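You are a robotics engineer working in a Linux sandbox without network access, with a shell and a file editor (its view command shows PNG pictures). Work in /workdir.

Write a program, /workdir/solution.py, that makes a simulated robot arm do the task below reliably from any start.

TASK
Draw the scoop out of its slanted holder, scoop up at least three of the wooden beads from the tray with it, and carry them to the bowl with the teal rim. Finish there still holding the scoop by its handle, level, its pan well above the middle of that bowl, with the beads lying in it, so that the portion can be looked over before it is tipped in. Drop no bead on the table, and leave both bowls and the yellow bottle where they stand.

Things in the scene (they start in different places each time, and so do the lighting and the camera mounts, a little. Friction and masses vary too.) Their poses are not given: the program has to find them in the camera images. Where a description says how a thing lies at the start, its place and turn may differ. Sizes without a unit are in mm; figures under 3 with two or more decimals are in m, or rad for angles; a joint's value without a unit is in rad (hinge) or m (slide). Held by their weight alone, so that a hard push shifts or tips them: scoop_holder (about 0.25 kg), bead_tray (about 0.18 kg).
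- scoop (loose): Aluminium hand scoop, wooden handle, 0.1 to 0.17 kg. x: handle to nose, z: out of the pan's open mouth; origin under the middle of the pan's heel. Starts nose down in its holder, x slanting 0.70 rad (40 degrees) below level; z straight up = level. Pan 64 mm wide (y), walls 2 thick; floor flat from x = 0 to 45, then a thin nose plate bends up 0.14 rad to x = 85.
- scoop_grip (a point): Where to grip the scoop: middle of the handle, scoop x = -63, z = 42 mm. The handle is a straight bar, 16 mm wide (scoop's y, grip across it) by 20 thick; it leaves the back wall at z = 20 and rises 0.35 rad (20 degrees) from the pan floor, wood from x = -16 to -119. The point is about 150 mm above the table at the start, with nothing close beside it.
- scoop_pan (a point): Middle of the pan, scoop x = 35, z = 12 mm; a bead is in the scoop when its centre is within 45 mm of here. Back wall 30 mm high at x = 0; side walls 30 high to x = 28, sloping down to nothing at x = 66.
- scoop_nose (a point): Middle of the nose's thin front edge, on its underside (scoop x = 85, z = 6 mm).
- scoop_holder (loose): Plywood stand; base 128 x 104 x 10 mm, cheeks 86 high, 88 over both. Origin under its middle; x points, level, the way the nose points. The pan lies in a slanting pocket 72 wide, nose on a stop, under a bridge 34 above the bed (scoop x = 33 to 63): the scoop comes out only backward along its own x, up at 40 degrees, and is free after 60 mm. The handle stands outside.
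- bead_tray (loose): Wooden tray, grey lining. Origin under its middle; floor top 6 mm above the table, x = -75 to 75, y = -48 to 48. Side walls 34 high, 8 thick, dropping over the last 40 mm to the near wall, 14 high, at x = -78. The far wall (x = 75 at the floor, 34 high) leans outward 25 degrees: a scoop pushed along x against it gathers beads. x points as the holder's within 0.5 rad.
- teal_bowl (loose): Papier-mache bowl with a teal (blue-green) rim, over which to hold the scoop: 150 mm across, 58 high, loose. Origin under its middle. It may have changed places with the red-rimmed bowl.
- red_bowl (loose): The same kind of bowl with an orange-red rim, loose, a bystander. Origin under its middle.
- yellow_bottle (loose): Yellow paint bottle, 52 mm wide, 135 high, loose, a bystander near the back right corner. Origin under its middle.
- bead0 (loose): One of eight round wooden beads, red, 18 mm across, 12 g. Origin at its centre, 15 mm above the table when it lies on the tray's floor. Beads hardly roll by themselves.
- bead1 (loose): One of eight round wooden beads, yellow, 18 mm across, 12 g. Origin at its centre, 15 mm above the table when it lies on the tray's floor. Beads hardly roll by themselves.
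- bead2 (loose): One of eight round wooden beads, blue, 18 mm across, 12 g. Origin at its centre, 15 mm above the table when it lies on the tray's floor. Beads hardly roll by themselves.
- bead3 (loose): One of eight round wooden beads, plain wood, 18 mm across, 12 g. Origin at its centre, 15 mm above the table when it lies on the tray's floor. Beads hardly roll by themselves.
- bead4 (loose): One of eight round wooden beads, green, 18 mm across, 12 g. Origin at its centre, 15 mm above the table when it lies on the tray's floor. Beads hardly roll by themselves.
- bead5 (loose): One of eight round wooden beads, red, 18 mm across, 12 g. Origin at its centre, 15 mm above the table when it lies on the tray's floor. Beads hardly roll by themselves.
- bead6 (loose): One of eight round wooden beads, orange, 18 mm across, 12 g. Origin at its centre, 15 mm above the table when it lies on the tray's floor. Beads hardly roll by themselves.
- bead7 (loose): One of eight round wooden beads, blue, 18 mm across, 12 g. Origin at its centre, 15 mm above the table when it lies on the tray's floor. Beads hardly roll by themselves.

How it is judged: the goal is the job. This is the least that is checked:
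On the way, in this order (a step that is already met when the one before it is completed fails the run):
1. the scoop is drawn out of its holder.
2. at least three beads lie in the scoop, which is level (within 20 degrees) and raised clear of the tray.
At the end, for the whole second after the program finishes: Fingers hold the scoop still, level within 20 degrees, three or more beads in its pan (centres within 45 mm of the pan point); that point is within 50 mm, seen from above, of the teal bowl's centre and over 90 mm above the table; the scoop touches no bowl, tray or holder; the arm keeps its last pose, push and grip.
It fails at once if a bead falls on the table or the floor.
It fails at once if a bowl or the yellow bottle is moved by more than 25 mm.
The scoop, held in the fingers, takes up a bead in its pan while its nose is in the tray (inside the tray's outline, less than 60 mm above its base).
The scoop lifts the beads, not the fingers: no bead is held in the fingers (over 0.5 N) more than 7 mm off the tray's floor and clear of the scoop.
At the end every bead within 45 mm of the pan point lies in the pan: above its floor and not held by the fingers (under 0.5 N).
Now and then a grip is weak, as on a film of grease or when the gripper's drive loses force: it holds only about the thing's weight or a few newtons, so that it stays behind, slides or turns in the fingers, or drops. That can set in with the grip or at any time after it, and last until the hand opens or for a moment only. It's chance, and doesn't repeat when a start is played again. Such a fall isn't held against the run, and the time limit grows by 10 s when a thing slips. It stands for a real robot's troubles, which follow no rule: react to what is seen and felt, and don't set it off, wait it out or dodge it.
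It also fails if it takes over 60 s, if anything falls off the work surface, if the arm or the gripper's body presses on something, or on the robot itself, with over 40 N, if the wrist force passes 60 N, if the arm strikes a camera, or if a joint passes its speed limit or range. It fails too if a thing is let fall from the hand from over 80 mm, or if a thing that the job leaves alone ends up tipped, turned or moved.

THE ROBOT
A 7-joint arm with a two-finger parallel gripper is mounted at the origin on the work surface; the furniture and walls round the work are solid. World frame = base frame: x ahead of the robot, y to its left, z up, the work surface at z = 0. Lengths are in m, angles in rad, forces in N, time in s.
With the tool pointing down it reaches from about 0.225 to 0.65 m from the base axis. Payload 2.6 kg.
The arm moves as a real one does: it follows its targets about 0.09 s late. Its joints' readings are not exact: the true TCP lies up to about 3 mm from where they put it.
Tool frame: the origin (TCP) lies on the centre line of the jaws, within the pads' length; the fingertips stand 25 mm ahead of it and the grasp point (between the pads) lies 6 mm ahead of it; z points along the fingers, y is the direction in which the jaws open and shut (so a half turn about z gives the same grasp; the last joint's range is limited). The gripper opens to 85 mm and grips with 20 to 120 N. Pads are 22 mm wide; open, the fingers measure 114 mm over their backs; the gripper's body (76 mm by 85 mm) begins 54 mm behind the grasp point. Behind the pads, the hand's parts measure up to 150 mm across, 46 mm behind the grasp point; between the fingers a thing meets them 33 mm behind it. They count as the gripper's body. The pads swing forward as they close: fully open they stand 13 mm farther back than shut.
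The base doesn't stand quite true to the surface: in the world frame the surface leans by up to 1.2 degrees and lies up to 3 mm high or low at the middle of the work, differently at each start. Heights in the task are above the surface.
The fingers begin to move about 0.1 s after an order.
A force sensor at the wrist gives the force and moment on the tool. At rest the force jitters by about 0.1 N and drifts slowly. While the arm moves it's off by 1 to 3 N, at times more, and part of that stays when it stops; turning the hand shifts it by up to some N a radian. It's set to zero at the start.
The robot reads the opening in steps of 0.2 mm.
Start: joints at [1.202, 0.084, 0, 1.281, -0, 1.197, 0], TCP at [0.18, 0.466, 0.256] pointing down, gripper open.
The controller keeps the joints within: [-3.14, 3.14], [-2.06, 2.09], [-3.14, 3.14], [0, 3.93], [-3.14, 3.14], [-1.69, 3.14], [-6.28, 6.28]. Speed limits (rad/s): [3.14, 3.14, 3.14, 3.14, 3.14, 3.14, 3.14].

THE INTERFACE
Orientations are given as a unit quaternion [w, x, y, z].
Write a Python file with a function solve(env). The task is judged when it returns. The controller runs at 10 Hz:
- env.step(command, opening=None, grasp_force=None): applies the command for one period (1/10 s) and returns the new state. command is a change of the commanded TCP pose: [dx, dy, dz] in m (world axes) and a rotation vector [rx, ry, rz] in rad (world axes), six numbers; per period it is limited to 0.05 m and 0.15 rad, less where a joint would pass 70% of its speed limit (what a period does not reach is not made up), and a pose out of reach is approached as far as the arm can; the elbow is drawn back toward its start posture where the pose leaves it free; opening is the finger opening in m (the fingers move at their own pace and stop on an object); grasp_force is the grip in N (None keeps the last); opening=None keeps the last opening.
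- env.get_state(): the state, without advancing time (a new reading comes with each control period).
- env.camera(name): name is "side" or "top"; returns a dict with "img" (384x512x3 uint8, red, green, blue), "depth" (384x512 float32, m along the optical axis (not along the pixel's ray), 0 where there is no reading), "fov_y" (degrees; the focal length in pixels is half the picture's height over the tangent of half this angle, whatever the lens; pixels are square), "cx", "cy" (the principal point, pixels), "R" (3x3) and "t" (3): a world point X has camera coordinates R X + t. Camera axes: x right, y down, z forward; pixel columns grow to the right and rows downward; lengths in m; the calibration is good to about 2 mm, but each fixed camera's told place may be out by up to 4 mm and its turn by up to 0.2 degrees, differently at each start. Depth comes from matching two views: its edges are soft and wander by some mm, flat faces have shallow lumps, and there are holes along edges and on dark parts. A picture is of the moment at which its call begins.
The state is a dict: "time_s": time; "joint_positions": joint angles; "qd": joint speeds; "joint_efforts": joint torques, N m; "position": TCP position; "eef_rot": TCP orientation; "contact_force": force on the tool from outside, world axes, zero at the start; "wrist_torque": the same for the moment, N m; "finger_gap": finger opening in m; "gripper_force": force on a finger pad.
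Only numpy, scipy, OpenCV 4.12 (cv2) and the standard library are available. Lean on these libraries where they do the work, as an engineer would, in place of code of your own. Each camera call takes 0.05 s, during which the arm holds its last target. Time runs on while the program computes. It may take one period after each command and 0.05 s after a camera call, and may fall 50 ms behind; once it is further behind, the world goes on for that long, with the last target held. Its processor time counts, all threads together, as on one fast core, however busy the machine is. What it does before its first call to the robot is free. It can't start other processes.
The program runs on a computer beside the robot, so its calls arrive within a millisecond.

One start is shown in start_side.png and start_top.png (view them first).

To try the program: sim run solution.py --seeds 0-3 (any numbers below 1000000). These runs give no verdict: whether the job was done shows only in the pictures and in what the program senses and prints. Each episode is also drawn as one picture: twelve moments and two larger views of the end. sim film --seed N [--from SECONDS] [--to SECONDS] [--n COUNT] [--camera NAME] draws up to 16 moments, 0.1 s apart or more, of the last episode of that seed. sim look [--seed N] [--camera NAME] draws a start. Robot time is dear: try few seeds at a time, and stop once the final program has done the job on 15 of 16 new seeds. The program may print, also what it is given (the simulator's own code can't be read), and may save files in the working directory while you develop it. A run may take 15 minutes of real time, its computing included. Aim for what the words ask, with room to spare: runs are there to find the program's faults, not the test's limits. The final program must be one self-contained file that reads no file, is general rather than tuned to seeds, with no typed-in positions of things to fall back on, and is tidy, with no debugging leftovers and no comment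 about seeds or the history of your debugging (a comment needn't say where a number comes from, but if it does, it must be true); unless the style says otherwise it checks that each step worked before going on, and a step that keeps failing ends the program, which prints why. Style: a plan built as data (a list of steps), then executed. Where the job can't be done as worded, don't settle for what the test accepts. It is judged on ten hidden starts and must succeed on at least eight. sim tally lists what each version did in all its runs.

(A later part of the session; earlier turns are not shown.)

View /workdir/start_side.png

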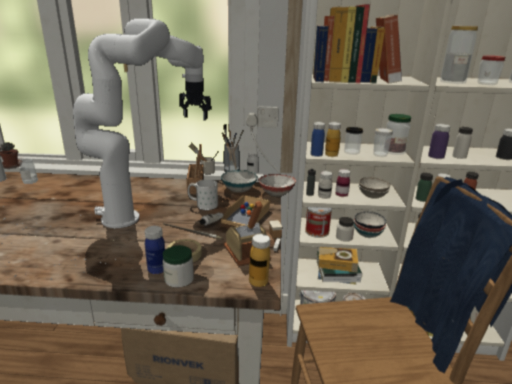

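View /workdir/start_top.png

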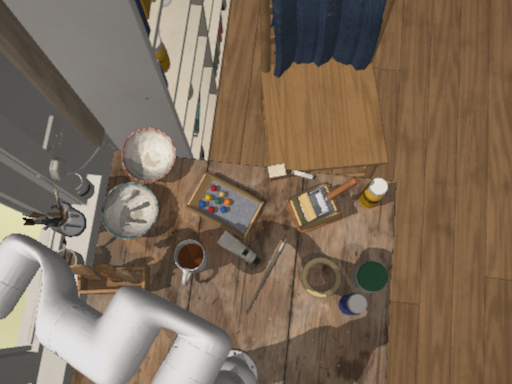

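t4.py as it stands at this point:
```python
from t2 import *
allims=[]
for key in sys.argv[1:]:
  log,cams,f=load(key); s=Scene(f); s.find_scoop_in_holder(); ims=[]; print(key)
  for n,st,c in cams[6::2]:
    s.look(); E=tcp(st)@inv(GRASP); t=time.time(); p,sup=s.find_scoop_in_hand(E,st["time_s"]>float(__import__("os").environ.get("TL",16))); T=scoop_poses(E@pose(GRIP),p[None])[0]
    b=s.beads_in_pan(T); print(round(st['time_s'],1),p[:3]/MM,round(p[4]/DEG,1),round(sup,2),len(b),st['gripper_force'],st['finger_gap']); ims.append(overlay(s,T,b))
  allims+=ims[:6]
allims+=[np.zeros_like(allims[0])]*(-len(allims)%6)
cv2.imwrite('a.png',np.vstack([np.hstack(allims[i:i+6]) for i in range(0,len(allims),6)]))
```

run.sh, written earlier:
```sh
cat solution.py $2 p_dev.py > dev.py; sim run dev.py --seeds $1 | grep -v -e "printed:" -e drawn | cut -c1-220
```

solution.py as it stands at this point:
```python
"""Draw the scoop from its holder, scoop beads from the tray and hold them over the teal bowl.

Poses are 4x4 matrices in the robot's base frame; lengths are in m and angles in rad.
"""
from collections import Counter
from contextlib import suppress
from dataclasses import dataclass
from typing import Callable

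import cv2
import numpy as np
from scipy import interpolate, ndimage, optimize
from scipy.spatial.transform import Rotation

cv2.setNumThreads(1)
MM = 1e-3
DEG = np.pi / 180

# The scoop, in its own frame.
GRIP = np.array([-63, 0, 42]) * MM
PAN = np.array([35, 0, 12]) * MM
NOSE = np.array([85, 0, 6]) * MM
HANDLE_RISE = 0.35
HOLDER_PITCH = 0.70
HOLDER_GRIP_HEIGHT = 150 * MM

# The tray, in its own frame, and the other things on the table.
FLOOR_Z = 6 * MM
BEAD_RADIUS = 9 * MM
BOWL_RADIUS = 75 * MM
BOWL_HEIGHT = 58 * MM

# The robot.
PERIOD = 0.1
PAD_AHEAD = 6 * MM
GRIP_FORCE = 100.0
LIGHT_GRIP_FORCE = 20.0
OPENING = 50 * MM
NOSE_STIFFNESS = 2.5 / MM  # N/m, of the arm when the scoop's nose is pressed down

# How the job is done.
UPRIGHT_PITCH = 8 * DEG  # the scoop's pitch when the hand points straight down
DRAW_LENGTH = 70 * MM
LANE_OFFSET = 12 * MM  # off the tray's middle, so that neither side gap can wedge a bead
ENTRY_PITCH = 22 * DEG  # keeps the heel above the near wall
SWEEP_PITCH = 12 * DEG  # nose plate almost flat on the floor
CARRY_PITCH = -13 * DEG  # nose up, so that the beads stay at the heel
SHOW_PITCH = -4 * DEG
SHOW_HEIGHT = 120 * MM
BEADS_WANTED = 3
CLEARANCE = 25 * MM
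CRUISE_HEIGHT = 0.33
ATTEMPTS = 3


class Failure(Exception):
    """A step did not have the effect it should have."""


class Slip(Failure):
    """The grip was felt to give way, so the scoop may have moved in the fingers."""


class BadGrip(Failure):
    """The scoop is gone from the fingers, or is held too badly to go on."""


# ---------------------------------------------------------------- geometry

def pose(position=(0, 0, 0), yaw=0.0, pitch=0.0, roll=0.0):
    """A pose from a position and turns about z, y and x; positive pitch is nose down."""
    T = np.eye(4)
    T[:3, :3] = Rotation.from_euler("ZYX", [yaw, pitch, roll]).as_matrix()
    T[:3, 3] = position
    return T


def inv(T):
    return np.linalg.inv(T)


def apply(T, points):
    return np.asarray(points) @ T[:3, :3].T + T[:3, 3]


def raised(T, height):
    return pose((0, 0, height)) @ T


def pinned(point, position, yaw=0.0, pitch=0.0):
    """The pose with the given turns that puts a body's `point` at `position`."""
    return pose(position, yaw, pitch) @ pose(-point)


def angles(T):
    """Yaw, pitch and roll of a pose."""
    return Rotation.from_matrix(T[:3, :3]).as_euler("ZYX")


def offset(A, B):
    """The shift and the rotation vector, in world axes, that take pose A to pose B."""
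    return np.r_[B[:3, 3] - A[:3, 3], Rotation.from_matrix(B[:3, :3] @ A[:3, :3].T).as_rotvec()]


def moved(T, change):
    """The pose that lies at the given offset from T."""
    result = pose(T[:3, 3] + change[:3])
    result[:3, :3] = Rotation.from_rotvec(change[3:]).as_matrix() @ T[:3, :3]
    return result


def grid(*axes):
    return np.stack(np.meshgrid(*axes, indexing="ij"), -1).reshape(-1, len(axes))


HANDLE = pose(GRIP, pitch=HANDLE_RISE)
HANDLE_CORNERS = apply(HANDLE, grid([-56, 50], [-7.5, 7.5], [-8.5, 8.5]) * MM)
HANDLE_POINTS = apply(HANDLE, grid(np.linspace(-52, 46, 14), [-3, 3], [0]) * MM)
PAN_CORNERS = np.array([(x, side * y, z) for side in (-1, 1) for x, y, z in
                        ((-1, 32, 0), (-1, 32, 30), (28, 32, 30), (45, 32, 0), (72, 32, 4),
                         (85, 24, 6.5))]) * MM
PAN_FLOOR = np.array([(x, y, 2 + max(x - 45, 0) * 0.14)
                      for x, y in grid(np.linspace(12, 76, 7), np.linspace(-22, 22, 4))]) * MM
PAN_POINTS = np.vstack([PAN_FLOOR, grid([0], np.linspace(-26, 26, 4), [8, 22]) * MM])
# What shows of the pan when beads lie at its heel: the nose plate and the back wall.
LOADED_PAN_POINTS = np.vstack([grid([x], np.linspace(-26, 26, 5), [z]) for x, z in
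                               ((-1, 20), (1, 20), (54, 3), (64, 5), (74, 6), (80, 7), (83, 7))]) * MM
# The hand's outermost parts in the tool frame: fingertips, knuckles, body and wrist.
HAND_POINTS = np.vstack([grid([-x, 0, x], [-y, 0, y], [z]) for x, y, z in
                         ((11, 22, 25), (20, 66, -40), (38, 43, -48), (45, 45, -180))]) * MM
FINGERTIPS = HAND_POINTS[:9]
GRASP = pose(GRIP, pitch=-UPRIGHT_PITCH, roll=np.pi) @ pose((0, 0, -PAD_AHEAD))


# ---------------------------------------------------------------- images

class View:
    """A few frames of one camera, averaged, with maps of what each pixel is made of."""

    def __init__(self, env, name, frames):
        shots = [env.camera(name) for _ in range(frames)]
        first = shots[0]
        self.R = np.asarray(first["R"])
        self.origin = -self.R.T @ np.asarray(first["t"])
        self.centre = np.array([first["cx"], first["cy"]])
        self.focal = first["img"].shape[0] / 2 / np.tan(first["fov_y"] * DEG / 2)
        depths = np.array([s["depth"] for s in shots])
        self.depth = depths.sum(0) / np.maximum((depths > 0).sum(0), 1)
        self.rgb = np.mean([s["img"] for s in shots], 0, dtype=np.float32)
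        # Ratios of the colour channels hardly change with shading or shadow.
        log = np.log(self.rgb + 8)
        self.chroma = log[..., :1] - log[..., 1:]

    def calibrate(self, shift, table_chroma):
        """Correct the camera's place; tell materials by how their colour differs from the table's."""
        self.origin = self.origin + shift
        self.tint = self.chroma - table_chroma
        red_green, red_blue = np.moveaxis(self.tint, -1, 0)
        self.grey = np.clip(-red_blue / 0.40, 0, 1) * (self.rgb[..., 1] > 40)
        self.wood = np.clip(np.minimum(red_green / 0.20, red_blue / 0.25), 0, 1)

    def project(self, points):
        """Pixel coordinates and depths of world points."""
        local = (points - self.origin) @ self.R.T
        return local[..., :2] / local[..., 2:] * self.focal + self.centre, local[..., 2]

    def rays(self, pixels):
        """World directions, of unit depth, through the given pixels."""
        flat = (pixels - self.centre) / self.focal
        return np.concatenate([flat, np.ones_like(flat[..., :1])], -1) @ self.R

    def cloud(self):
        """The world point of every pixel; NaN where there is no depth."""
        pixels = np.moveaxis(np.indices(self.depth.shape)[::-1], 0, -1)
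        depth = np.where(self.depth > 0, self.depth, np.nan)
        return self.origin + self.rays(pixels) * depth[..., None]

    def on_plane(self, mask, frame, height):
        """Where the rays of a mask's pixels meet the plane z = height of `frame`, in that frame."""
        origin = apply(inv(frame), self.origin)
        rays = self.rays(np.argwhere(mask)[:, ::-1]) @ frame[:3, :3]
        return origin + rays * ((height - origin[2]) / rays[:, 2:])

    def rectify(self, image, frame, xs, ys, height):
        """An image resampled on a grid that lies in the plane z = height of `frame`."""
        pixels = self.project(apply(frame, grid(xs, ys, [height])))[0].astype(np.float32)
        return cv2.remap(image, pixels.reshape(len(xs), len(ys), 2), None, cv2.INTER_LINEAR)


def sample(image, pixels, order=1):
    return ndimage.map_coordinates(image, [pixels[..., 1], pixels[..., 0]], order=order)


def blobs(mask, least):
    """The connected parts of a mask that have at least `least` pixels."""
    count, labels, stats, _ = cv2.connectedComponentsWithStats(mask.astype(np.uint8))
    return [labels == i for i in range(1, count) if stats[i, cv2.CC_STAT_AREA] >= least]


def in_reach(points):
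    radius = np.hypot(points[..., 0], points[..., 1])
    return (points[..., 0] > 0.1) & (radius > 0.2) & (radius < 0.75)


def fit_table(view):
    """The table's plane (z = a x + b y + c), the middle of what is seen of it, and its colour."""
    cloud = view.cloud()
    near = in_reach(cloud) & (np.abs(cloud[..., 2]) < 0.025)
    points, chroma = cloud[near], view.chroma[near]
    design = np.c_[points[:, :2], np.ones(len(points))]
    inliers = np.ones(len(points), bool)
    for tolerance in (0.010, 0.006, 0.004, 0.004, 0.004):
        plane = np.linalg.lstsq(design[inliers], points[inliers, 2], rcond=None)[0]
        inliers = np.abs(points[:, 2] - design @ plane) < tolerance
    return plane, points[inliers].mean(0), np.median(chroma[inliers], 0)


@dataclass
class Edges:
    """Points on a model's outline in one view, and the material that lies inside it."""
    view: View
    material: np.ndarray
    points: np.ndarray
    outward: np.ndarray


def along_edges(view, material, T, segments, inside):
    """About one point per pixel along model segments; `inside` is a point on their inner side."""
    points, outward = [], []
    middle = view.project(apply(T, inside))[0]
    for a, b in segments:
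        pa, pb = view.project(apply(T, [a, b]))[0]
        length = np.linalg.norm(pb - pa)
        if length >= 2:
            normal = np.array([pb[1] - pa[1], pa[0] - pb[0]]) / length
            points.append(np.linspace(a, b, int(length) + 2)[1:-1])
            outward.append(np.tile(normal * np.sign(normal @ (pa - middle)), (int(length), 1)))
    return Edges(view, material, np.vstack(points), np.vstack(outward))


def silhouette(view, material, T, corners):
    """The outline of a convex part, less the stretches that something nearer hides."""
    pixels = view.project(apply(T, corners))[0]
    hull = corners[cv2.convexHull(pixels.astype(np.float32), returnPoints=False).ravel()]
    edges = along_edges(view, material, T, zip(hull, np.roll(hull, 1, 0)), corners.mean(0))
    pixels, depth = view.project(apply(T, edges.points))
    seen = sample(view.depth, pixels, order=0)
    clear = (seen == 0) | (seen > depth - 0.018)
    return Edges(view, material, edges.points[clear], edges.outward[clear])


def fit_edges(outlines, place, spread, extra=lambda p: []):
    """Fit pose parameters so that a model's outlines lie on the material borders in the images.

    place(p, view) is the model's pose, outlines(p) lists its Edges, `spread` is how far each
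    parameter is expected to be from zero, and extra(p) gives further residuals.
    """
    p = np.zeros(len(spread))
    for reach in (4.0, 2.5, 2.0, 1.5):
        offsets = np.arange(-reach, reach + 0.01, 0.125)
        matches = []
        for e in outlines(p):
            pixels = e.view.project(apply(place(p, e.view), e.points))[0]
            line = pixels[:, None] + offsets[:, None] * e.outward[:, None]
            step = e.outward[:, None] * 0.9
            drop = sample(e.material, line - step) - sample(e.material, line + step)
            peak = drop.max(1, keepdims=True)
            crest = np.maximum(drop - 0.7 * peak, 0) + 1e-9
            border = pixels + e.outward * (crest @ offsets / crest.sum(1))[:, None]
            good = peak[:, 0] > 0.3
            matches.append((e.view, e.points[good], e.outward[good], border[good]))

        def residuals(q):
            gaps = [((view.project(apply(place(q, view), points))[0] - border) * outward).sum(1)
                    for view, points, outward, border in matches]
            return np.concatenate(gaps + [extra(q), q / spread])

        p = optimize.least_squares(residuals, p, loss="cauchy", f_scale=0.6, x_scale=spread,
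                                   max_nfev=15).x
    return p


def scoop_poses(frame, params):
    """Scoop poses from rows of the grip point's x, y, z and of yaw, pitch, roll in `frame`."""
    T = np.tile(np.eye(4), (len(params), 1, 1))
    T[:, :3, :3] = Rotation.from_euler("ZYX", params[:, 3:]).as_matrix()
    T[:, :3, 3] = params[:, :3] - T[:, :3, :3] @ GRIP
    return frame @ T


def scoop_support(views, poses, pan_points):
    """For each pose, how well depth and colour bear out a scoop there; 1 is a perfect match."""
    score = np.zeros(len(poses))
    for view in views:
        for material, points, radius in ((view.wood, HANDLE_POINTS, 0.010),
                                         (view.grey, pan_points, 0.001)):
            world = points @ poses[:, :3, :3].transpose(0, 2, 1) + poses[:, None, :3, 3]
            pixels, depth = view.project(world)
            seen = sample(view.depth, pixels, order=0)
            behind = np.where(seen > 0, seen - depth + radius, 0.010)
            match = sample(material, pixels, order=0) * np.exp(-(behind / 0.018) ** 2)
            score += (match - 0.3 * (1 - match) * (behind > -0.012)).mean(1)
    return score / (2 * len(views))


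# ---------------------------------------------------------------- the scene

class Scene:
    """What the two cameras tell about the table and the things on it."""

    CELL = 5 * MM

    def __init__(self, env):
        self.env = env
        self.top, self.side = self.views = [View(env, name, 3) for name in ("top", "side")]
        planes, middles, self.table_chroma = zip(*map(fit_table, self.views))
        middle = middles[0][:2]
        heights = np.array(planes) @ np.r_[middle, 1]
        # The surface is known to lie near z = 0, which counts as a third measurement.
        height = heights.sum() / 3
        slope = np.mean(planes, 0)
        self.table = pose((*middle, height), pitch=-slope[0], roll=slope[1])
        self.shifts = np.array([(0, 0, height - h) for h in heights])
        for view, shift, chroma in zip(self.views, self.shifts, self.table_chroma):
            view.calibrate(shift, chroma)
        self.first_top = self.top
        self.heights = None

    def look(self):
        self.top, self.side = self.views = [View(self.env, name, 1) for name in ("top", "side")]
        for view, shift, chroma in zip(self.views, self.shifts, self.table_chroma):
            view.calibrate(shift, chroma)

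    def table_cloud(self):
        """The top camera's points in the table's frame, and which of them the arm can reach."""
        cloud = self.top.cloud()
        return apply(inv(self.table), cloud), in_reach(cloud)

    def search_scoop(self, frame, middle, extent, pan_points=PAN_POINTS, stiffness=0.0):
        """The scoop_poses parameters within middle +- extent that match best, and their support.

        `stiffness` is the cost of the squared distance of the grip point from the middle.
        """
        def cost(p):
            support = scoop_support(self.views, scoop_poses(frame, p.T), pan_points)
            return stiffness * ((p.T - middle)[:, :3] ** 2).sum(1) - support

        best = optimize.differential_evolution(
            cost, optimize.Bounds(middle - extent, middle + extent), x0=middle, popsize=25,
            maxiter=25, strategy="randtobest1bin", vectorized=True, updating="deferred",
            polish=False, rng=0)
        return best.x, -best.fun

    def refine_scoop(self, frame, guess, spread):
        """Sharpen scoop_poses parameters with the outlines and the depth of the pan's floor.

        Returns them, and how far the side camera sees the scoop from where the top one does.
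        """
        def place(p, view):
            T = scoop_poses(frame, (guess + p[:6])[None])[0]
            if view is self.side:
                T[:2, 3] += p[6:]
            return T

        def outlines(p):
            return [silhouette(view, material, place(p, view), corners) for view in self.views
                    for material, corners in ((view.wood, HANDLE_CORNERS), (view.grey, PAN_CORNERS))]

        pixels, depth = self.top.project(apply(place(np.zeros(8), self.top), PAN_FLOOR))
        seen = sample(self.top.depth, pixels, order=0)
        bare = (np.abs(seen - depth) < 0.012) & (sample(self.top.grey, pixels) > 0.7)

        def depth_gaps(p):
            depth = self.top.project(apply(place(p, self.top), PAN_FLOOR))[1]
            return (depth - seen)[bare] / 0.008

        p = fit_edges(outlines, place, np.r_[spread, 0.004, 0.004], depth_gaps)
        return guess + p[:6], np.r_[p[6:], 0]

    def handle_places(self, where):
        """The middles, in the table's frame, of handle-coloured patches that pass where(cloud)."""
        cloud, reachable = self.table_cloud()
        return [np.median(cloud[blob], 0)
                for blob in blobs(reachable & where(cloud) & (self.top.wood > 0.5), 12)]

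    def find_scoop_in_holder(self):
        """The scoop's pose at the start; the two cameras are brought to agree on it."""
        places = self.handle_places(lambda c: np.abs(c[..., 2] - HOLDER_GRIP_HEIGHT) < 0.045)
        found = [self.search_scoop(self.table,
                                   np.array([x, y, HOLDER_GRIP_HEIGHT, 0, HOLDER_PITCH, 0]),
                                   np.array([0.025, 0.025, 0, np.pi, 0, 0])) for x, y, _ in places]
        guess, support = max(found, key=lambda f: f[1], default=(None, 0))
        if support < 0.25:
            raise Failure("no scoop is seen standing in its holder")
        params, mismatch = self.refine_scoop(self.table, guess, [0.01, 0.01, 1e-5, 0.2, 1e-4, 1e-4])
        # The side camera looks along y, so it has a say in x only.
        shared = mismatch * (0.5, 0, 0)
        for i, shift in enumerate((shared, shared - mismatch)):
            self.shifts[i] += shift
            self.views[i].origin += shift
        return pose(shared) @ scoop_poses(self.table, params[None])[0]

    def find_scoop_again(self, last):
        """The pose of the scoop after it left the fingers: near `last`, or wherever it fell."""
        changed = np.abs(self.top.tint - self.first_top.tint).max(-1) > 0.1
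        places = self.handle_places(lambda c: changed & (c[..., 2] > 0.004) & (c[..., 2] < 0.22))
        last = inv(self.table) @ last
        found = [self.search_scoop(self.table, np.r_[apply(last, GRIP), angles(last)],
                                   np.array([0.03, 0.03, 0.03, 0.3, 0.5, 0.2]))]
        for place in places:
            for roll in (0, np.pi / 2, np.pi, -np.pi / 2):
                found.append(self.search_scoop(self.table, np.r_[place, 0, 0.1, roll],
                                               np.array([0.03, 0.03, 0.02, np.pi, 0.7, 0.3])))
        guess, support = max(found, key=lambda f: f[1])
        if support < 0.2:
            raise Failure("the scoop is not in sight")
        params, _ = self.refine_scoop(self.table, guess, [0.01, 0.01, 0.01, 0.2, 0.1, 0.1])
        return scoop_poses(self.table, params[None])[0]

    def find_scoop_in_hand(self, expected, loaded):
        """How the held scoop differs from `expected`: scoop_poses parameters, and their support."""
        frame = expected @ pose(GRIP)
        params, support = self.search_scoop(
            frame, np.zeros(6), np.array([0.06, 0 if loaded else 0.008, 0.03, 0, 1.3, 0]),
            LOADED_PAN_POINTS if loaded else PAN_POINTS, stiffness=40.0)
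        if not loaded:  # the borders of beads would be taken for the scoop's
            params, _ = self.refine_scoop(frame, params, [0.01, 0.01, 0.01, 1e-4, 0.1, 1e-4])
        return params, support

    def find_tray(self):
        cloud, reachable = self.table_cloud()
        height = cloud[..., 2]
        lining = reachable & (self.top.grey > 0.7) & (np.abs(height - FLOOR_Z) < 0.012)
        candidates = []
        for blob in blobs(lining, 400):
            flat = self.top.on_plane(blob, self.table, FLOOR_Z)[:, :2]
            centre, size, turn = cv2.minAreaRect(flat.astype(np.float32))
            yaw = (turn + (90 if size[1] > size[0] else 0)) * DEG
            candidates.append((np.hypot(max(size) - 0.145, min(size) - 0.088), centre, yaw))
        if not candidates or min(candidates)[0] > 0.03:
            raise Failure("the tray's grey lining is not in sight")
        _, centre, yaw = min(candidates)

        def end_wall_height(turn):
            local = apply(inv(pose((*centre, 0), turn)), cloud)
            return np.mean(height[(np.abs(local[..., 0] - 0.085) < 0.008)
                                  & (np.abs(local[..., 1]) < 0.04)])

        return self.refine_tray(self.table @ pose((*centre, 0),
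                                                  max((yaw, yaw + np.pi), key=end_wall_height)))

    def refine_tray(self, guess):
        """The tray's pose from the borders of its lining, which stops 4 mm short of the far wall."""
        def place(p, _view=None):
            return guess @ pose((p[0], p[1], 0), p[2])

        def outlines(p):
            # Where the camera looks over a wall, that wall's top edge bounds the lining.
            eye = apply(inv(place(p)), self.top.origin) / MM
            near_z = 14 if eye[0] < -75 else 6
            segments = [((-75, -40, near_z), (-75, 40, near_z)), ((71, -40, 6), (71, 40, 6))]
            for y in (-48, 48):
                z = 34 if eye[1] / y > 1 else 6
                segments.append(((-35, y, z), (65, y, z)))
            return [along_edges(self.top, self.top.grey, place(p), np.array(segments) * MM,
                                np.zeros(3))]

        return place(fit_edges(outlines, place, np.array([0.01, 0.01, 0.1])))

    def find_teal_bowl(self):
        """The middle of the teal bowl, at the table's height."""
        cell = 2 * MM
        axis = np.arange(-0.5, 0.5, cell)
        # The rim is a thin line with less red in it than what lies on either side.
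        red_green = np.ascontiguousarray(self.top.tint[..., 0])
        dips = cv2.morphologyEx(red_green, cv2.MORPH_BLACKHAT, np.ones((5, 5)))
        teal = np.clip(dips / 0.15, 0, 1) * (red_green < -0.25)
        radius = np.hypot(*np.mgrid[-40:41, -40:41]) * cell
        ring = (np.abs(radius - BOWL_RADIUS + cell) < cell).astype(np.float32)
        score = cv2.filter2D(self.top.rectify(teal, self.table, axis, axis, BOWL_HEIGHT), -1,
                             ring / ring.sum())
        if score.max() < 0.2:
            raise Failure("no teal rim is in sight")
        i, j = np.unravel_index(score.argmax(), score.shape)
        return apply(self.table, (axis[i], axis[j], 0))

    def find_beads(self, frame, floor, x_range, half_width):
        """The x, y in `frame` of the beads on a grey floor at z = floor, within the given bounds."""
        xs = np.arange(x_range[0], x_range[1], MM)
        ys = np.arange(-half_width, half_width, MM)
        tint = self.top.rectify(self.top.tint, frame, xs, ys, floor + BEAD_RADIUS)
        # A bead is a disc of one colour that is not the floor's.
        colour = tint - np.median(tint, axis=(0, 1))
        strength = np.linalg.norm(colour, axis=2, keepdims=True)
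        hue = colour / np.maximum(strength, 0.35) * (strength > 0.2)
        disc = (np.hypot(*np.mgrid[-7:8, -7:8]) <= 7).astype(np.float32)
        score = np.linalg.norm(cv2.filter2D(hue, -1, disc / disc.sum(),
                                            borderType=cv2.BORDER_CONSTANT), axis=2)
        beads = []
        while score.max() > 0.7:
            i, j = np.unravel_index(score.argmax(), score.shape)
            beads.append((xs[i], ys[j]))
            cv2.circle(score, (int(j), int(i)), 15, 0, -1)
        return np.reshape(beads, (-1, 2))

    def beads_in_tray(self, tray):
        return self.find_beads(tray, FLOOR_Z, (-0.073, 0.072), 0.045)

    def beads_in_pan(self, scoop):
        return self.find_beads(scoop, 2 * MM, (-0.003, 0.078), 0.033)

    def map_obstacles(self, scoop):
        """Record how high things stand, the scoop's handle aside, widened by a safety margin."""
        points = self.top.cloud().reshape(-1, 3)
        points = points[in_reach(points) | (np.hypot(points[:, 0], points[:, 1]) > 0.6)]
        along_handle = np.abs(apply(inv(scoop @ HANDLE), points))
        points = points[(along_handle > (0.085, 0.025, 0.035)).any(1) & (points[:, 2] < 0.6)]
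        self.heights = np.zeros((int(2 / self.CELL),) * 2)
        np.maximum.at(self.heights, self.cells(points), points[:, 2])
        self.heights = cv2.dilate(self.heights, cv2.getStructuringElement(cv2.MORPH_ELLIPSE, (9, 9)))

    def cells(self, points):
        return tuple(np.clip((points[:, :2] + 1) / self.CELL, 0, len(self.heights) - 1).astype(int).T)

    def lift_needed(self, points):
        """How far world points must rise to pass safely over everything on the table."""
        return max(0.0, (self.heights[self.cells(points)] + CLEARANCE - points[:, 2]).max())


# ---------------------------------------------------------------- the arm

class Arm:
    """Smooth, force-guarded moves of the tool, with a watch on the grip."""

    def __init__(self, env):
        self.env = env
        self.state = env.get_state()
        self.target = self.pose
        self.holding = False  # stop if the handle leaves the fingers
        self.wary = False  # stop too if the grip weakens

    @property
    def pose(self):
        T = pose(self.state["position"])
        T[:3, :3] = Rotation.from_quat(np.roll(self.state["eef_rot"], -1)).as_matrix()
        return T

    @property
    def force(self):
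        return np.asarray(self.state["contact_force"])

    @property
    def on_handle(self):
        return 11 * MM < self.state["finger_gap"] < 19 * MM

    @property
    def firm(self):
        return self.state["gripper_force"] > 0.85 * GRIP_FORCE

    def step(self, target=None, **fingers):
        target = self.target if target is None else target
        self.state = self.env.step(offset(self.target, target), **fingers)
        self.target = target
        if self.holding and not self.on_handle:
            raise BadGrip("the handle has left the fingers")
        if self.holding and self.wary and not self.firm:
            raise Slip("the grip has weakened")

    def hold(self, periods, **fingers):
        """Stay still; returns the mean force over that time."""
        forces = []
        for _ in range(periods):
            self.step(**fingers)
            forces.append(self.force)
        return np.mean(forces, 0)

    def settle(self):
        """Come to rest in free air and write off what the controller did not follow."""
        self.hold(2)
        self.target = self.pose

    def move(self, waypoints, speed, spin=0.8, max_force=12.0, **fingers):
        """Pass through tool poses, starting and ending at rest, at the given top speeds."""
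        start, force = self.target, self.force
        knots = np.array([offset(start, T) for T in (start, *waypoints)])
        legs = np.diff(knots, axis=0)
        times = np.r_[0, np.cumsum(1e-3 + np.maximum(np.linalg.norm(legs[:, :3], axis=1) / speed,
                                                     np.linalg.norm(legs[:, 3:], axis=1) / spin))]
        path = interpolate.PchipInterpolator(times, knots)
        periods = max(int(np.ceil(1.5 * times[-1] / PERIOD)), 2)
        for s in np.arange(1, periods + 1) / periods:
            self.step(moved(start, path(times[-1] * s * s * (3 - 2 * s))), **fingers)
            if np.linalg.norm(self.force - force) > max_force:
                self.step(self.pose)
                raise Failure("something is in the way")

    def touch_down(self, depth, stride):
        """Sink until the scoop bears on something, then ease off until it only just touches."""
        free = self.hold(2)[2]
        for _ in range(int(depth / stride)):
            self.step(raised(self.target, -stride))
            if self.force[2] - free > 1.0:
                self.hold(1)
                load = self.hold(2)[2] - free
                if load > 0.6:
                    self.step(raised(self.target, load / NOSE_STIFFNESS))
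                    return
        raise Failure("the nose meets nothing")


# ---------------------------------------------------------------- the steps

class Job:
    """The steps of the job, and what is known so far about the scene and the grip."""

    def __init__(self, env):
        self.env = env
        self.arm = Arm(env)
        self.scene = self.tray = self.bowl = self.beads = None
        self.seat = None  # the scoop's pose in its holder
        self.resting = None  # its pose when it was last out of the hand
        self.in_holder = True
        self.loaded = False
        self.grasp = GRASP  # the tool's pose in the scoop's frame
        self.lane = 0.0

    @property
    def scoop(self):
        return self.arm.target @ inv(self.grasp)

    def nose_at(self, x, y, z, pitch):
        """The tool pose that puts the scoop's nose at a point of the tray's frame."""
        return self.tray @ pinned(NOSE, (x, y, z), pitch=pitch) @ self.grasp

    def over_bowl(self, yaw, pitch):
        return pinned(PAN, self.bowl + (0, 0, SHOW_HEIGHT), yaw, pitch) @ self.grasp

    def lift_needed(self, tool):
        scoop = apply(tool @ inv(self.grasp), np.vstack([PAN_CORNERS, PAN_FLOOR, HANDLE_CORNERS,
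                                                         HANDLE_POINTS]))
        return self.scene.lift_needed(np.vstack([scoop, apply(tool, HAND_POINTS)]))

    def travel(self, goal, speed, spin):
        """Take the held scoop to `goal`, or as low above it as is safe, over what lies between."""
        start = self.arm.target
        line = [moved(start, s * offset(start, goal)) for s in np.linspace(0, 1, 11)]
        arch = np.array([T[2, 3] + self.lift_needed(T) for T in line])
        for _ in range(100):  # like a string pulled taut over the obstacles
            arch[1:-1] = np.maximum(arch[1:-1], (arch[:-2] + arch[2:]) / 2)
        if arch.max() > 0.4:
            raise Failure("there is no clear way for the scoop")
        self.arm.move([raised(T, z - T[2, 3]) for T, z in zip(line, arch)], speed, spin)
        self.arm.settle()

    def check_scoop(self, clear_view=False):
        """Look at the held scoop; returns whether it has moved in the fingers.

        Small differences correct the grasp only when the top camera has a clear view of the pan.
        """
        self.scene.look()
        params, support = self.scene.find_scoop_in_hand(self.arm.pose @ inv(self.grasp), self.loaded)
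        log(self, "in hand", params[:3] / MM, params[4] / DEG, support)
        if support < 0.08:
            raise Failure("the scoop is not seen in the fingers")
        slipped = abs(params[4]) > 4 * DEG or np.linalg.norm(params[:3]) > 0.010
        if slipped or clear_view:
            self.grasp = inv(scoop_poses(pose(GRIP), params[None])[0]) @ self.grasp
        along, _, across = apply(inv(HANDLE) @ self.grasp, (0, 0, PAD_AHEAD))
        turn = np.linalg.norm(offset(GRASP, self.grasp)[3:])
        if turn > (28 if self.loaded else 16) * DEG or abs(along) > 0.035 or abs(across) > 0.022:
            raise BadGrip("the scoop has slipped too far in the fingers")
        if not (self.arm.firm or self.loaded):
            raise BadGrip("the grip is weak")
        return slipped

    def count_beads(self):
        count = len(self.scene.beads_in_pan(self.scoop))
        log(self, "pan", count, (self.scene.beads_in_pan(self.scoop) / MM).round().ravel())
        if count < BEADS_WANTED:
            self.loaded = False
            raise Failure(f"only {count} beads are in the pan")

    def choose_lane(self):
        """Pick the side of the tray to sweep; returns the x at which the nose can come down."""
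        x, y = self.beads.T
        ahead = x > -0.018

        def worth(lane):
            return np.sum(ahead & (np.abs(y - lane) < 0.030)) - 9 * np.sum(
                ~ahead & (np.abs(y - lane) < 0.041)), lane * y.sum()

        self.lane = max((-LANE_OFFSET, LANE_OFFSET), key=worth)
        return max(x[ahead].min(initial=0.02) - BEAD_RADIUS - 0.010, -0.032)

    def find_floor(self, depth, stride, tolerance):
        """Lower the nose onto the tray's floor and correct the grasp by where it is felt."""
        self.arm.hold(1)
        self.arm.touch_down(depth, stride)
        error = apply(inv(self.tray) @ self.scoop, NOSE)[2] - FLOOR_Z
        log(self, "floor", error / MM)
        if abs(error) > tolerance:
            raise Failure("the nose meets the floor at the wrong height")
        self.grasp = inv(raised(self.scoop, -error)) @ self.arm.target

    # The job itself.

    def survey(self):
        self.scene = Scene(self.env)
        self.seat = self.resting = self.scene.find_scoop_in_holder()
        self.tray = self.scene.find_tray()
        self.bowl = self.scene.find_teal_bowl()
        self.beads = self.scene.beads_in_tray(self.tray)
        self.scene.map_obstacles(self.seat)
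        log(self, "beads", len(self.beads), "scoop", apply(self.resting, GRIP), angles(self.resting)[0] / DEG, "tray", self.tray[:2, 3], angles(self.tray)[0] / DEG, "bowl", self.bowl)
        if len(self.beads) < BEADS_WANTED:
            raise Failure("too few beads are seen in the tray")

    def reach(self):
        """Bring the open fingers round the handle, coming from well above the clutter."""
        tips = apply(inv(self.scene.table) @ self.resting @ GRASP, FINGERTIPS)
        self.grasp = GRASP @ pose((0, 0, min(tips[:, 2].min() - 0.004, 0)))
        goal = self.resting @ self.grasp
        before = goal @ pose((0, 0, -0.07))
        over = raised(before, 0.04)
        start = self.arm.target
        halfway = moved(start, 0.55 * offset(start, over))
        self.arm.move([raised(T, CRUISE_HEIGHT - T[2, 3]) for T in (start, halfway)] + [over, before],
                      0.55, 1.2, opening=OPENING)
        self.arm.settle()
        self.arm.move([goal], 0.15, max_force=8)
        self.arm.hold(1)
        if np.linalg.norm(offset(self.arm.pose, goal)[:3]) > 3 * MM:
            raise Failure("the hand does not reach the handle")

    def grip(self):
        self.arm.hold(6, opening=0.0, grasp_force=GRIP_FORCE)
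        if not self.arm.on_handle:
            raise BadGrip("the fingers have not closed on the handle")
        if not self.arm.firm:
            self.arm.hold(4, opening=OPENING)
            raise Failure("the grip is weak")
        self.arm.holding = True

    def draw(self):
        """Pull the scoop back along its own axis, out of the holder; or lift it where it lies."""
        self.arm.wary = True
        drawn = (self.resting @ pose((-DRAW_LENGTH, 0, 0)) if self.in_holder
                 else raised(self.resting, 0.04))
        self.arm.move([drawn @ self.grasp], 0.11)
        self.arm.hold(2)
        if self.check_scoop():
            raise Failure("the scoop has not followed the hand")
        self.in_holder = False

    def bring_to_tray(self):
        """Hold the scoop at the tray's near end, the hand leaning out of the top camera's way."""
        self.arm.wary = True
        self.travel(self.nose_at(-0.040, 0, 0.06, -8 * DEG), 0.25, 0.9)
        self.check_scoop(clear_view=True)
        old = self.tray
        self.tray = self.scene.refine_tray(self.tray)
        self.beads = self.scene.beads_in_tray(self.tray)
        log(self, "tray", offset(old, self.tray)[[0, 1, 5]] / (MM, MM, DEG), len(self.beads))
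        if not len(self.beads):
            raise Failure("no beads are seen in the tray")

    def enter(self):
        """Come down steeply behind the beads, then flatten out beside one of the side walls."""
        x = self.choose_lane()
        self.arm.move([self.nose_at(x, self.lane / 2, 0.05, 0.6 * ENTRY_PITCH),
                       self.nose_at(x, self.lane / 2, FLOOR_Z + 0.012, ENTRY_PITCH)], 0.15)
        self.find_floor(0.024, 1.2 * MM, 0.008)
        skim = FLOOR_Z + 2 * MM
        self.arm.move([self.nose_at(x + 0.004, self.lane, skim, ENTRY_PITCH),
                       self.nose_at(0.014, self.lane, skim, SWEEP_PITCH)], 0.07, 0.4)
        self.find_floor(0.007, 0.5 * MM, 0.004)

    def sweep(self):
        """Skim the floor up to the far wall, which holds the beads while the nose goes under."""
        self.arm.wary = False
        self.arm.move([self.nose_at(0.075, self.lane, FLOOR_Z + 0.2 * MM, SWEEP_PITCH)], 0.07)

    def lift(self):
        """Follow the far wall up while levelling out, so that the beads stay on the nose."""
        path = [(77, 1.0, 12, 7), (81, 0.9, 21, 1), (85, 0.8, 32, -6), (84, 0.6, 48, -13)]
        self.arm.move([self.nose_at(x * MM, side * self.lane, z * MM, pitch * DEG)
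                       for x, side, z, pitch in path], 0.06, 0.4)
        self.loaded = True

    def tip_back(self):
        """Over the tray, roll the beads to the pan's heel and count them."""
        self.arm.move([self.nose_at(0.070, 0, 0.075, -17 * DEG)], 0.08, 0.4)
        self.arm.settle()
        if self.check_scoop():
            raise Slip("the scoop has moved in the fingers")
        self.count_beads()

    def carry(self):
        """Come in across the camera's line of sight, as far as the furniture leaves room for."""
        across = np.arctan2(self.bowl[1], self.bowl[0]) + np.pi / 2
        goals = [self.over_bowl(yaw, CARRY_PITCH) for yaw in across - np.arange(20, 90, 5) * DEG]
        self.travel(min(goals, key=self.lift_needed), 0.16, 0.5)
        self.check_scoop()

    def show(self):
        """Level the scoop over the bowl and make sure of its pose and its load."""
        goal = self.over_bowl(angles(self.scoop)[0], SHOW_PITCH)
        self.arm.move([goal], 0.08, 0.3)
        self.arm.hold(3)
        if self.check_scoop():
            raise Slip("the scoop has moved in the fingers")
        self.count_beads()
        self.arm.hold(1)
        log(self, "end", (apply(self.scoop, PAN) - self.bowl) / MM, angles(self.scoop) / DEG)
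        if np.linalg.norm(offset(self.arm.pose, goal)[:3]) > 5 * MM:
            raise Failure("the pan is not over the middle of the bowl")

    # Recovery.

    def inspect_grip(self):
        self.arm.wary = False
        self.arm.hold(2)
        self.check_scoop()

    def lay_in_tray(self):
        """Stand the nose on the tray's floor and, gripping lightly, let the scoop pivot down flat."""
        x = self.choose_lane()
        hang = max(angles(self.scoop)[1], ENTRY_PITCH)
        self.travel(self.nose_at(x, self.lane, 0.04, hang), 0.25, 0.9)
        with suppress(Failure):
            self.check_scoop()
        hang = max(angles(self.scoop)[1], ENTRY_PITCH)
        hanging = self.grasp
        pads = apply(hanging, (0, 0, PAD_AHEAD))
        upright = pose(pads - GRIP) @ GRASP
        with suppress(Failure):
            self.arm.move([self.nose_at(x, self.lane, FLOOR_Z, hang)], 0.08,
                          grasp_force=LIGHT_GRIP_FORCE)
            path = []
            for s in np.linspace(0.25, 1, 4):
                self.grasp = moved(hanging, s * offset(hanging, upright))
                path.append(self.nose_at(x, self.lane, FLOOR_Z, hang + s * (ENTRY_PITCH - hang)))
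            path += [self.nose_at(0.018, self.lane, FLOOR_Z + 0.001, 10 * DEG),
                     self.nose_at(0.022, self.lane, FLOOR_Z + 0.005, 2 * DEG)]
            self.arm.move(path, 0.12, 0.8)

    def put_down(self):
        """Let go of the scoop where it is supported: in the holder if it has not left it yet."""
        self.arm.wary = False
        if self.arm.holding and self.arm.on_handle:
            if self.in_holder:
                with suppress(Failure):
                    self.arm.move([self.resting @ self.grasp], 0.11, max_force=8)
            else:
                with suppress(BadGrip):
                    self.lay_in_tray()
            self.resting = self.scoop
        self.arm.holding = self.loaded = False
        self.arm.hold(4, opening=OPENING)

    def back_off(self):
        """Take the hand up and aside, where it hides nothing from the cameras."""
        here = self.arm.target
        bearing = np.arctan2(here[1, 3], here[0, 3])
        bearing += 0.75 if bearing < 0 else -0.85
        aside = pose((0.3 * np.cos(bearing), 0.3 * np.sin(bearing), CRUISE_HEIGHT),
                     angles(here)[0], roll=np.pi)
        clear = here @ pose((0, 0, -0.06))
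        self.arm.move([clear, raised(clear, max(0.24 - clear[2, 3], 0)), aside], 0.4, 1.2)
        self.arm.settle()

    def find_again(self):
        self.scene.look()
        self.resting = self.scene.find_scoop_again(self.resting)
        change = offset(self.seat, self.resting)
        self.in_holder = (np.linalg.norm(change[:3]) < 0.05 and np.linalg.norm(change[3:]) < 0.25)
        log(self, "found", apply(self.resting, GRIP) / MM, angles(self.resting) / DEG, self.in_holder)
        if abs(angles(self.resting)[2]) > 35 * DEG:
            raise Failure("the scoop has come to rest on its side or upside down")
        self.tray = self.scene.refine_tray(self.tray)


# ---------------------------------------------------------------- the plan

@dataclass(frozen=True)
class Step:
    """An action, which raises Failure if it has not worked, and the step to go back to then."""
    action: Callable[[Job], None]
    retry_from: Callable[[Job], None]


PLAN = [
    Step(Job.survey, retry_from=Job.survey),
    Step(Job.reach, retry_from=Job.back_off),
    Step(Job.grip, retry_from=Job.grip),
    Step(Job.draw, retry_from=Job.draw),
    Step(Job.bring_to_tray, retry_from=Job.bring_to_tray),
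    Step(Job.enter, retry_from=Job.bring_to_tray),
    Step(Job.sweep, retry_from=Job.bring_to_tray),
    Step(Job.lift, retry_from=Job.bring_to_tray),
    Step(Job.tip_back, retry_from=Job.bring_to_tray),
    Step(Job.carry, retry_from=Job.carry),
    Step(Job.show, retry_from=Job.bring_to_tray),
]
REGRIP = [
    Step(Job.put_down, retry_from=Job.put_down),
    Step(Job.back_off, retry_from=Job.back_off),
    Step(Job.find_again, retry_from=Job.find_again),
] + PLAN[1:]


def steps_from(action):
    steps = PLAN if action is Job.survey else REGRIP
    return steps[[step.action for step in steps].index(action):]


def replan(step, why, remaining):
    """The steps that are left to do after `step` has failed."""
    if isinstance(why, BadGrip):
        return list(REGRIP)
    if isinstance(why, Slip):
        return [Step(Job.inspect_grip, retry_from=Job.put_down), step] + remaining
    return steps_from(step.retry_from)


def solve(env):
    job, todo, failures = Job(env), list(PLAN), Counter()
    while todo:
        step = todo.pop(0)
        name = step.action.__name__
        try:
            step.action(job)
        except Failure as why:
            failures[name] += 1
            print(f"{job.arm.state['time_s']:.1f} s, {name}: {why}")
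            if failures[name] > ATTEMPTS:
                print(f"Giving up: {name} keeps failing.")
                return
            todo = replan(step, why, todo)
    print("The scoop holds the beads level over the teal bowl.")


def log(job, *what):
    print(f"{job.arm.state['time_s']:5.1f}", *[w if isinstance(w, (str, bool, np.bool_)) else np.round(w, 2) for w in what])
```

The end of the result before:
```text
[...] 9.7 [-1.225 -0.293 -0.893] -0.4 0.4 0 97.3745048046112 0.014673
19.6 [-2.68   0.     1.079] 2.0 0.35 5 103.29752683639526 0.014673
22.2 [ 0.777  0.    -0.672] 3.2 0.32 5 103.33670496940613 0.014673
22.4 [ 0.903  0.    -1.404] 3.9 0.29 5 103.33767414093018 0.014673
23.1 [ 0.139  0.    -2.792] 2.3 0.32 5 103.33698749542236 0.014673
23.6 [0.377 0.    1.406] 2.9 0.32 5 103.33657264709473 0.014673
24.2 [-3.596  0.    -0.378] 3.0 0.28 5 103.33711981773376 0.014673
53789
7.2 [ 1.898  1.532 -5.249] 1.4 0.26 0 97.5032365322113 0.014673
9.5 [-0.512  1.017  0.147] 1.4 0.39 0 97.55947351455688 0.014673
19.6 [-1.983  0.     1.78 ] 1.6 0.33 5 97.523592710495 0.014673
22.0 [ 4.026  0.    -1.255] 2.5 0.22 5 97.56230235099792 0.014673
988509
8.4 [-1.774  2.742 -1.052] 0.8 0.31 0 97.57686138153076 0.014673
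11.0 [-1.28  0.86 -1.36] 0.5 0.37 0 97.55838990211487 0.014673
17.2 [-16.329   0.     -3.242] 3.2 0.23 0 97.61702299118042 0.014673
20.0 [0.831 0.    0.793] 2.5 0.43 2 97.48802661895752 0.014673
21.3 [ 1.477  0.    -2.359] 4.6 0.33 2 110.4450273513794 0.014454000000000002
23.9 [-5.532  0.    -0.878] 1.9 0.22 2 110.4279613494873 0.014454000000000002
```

```bash
cd /workdir; python3 - <<'E'
s=open('solution.py').read()
def rep(a,b):
    global s
    assert s.count(a)==1,(s.count(a),a); s=s.replace(a,b)
rep('''        if not loaded:  # the borders of beads would be taken for the scoop's
            params, _ = self.refine_scoop(frame, params, [0.01, 0.01, 0.01, 1e-4, 0.1, 1e-4])
        return params, support
''','''        if not loaded:
            return self.refine_scoop(frame, params, [0.01, 0.01, 0.01, 1e-4, 0.1, 1e-4])[0], support
        # The borders of beads would be taken for the scoop's: go by the nose plate's depth.
        plate = PAN_FLOOR[(PAN_FLOOR[:, 0] > 0.05) & (np.abs(PAN_FLOOR[:, 1]) < 0.02)]
        pixels, depth = self.top.project(apply(scoop_poses(frame, params[None])[0], plate))
        lower = sample(self.top.depth, pixels, order=0) - depth
        if np.any(np.abs(lower) < 0.015):
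            params[4] += np.median(lower[np.abs(lower) < 0.015]) / (plate[:, 0].mean() - GRIP[0])
        return params, support
''')
open('solution.py','w').write(s)
E
OMP_NUM_THREADS=1 python3 t4.py 70369 53789 988509; bash run.sh 0,8-12
```

```text
70369
7.4 [ 0.095 -1.359 -1.832] 0.7 0.31 0 97.48794436454773 0.014673
9.7 [-1.225 -0.293 -0.893] -0.4 0.4 0 97.3745048046112 0.014673
19.6 [-2.68   0.     1.079] 3.2 0.35 5 103.29752683639526 0.014673
22.2 [ 0.777  0.    -0.672] 1.7 0.32 5 103.33670496940613 0.014673
22.4 [ 0.903  0.    -1.404] 0.9 0.29 5 103.33767414093018 0.014673
23.1 [ 0.139  0.    -2.792] 1.0 0.32 5 103.33698749542236 0.014673
23.6 [0.377 0.    1.406] 1.9 0.32 5 103.33657264709473 0.014673
24.2 [-3.596  0.    -0.378] 1.7 0.28 5 103.33711981773376 0.014673
53789
7.2 [ 1.898  1.532 -5.249] 1.4 0.26 0 97.5032365322113 0.014673
9.5 [-0.512  1.017  0.147] 1.4 0.39 0 97.55947351455688 0.014673
19.6 [-1.983  0.     1.78 ] 2.8 0.33 5 97.523592710495 0.014673
22.0 [ 4.026  0.    -1.255] 0.5 0.22 5 97.56230235099792 0.014673
988509
8.4 [-1.774  2.742 -1.052] 0.8 0.31 0 97.57686138153076 0.014673
11.0 [-1.28  0.86 -1.36] 0.5 0.37 0 97.55838990211487 0.014673
17.2 [-16.329   0.     -3.242] -0.3 0.23 0 97.61702299118042 0.014673
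20.0 [0.831 0.    0.793] 3.1 0.43 2 97.48802661895752 0.014673
21.3 [ 1.477  0.    -2.359] 1.7 0.33 2 110.4450273513794 0.014454000000000002
23.9 [-5.532  0.    -0.878] 2.5 0.22 2 110.4279613494873 0.014454000000000002
seed 0: ran (24.95 s, 1.15 s of it while the program computed)
  peaks (forces smoothed over 0.04 s; joint_speed as a share of its limit): {'wrist_N': 3.03, 'joint_speed': 0.41}
      0.0 beads 8 scoop [ 0.5  -0.35  0.15] 89.9 tray [0.45 0.08] 82.03 bowl [0.54 0.28 0.01]
      7.5 in hand [ 0.52  1.82 -1.51] 0.68 0.4
     10.5 in hand [-2.39 -0.28 -1.46] -0.36 0.41
     10.5 tray [-0.15 -0.73 -0.15] 8
     13.4 floor 2.94
     15.7 floor -0.2
     19.4 in hand [1.33 0.   4.98] 3.03 0.36
     19.4 pan 5 [ 18. -21.  29.  -4.  10.  -5.  24.  20.   9.  14.]
     22.1 in hand [-1.3  0.   5.5] 3.01 0.35
     23.4 in hand [-1.    0.    2.25] 1.96 0.27
     23.4 pan 5 [ 16. -21.   9.  -5.  26.  -4.  23.  19.   8.  14.]
     23.6 end [  0.   0. 120.] [92.85 -4.   -0.  ]
    The scoop holds the beads level over the teal bowl.
    log 33973
seed 8: ran (25.03 s, 1.23 s of it while the program computed)
  peaks (forces smoothed over 0.04 s; joint_speed as a share of its limit): {'wrist_N': 3.12, 'joint_speed': 0.39}
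      0.0 beads 8 scoop [ 0.46 -0.22  0.15] 101.67 tray [0.42 0.07] 84.13 bowl [ 0.54  0.29 -0.  ]
      6.9 in hand [-0.26  0.7  -0.93] 0.9 0.29
      9.2 in hand [ -4.08  -0.54 -10.42] -5.44 0.35
      9.2 tray [0.16 0.65 0.27] 8
     12.0 floor 6.4
     14.2 floor 0.1
     18.0 in hand [ 2.54  0.   18.36] 8.31 0.29
    18.0 s, tip_back: the scoop has moved in the fingers
     18.4 in hand [2.35 0.   0.88] -1.93 0.3
     19.4 in hand [ 0.48  0.   -2.65] -1.8 0.43
     19.4 pan 5 [ 26. -23.  11. -10.  26.   1.  10.  12.  26.  21.]
     22.3 in hand [1.85 0.   3.42] 1.91 0.31
     23.5 in hand [ 0.11  0.   -7.41] -3.28 0.28
     23.5 pan 5 [ 25. -23.  26.   0.  12. -10.  11.  12.  26.  21.]
     23.7 end [  0.   0. 120.] [93.21 -4.   -0.  ]
    The scoop holds the beads level over the teal bowl.
    log 10271
seed 9: ran (24.19 s, 1.09 s of it while the program computed)
  peaks (forces smoothed over 0.04 s; joint_speed as a share of its limit): {'wrist_N': 2.33, 'joint_speed': 0.39}
      0.0 beads 8 scoop [ 0.45 -0.26  0.15] 103.82 tray [0.47 0.1 ] 105.42 bowl [0.34 0.31 0.  ]
      7.1 in hand [ 1.6  -0.19 -3.67] -0.15 0.29
      9.6 in hand [-0.29 -0.26 -2.14] -0.53 0.4
      9.6 tray [-0.02  0.04 -0.08] 8
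     12.7 floor 1.33
     14.9 floor 0.01
     18.7 in hand [1.68 0.   0.87] 0.52 0.29
     18.7 pan 5 [ 13. -21.  10.  -3.  27.  17.  68. -27.   8.  14.]
     21.5 in hand [0.8 0.  0.3] 0.93 0.3
     22.7 in hand [-2.55  0.    3.66] 3.63 0.26
     22.7 pan 5 [ 10. -23.  24. -12.  26.  18.  10.  -4.   9.  14.]
     22.9 end [  0.   0. 120.] [112.44  -4.     0.  ]
    The scoop holds the beads level over the teal bowl.
    log 14355
seed 10: ran (24.0 s, 1.0 s of it while the program computed)
  peaks (forces smoothed over 0.04 s; joint_speed as a share of its limit): {'wrist_N': 2.55, 'joint_speed': 0.36}
      0.0 beads 8 scoop [ 0.42 -0.29  0.15] 83.2 tray [0.48 0.11] 83.91 bowl [0.54 0.29 0.  ]
      7.1 in hand [ 0.4   3.72 -1.06] 1.08 0.27
      9.7 in hand [-1.16  1.27 -1.64] 0.76 0.29
      9.7 tray [-0.03 -0.2  -0.1 ] 8
     12.8 floor 0.15
     15.1 floor -0.43
     18.9 in hand [ 0.34  0.   -0.9 ] 0.41 0.27
     18.9 pan 6 [ 46. -18.  28.   3.  28. -19.  10. -14.  16.  20.  10.   5.]
     21.2 in hand [-1.18  0.   -0.76] 0.26 0.3
     22.5 in hand [ 3.18  0.   -1.11] -0.82 0.29
     22.5 pan 6 [ 45. -18.  27. -18.  27.   3.  10. -15.  16.  20.  10.   5.]
     22.7 end [  0.  -0. 120.] [93.53 -4.    0.  ]
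    The scoop holds the beads level over the teal bowl.
    log 72448
seed 11: ran (23.5 s, 0.8 s of it while the program computed)
  peaks (forces smoothed over 0.04 s; joint_speed as a share of its limit): {'wrist_N': 3.01, 'joint_speed': 0.35}
      0.0 beads 8 scoop [ 0.45 -0.24  0.15] 91.65 tray [0.45 0.1 ] 107.74 bowl [ 0.53  0.28 -0.  ]
      6.7 in hand [ 0.32  2.97 -1.55] -0.07 0.28
      9.1 in hand [ 0.22  2.22 -1.03] 0.95 0.36
      9.1 tray [ 0.09 -0.38 -0.21] 8
     12.3 floor -1.9
     14.6 floor -0.75
     18.4 in hand [-0.77  0.   -5.14] -3.26 0.39
     18.4 pan 6 [ 52. -19.  21. -19.  28.   7.  13.  -3.  12.  17.  70.  29.]
     20.7 in hand [ 2.05  0.   -6.63] -0.97 0.3
     21.9 in hand [ 3.13  0.   -5.18] 0.63 0.22
     21.9 pan 5 [ 31. -10.  17. -19.  26.  10.  13.  -1.  11.  18.]
     22.2 end [  0.   0. 120.] [98.12 -4.   -0.  ]
    The scoop holds the beads level over the teal bowl.
    log 83275
seed 12: ran (23.57 s, 1.07 s of it while the program computed)
  peaks (forces smoothed over 0.04 s; joint_speed as a share of its limit): {'wrist_N': 2.46, 'joint_speed': 0.37}
      0.0 beads 8 scoop [ 0.43 -0.24  0.15] 86.69 tray [0.45 0.09] 94.03 bowl [ 0.36  0.29 -0.  ]
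      6.9 in hand [-0.29  6.67  0.06] 1.51 0.41
      9.2 in hand [ 0.13  2.13 -2.22] 0.91 0.44
      9.2 tray [-0.05 -0.18 -0.14] 8
     12.4 floor -1.28
     14.5 floor 0.4
     18.3 in hand [1.39 0.   1.82] 2.49 0.43
     18.3 pan 6 [ 41. -20.  24. -20.  27.   1.  12.  -8.  70.  28.  11.   9.]
     20.8 in hand [ 1.43  0.   -0.94] 0.11 0.37
     22.0 in hand [-2.14  0.    1.28] 0.42 0.3
     22.0 pan 6 [ 41. -20.  24. -21.  27.  -1.  12. -10.  71.  27.  11.   8.]
     22.3 end [  0.   0. 120.] [109.53  -4.     0.  ]
    The scoop holds the beads level over the teal bowl.
    log 94720
6 run
```

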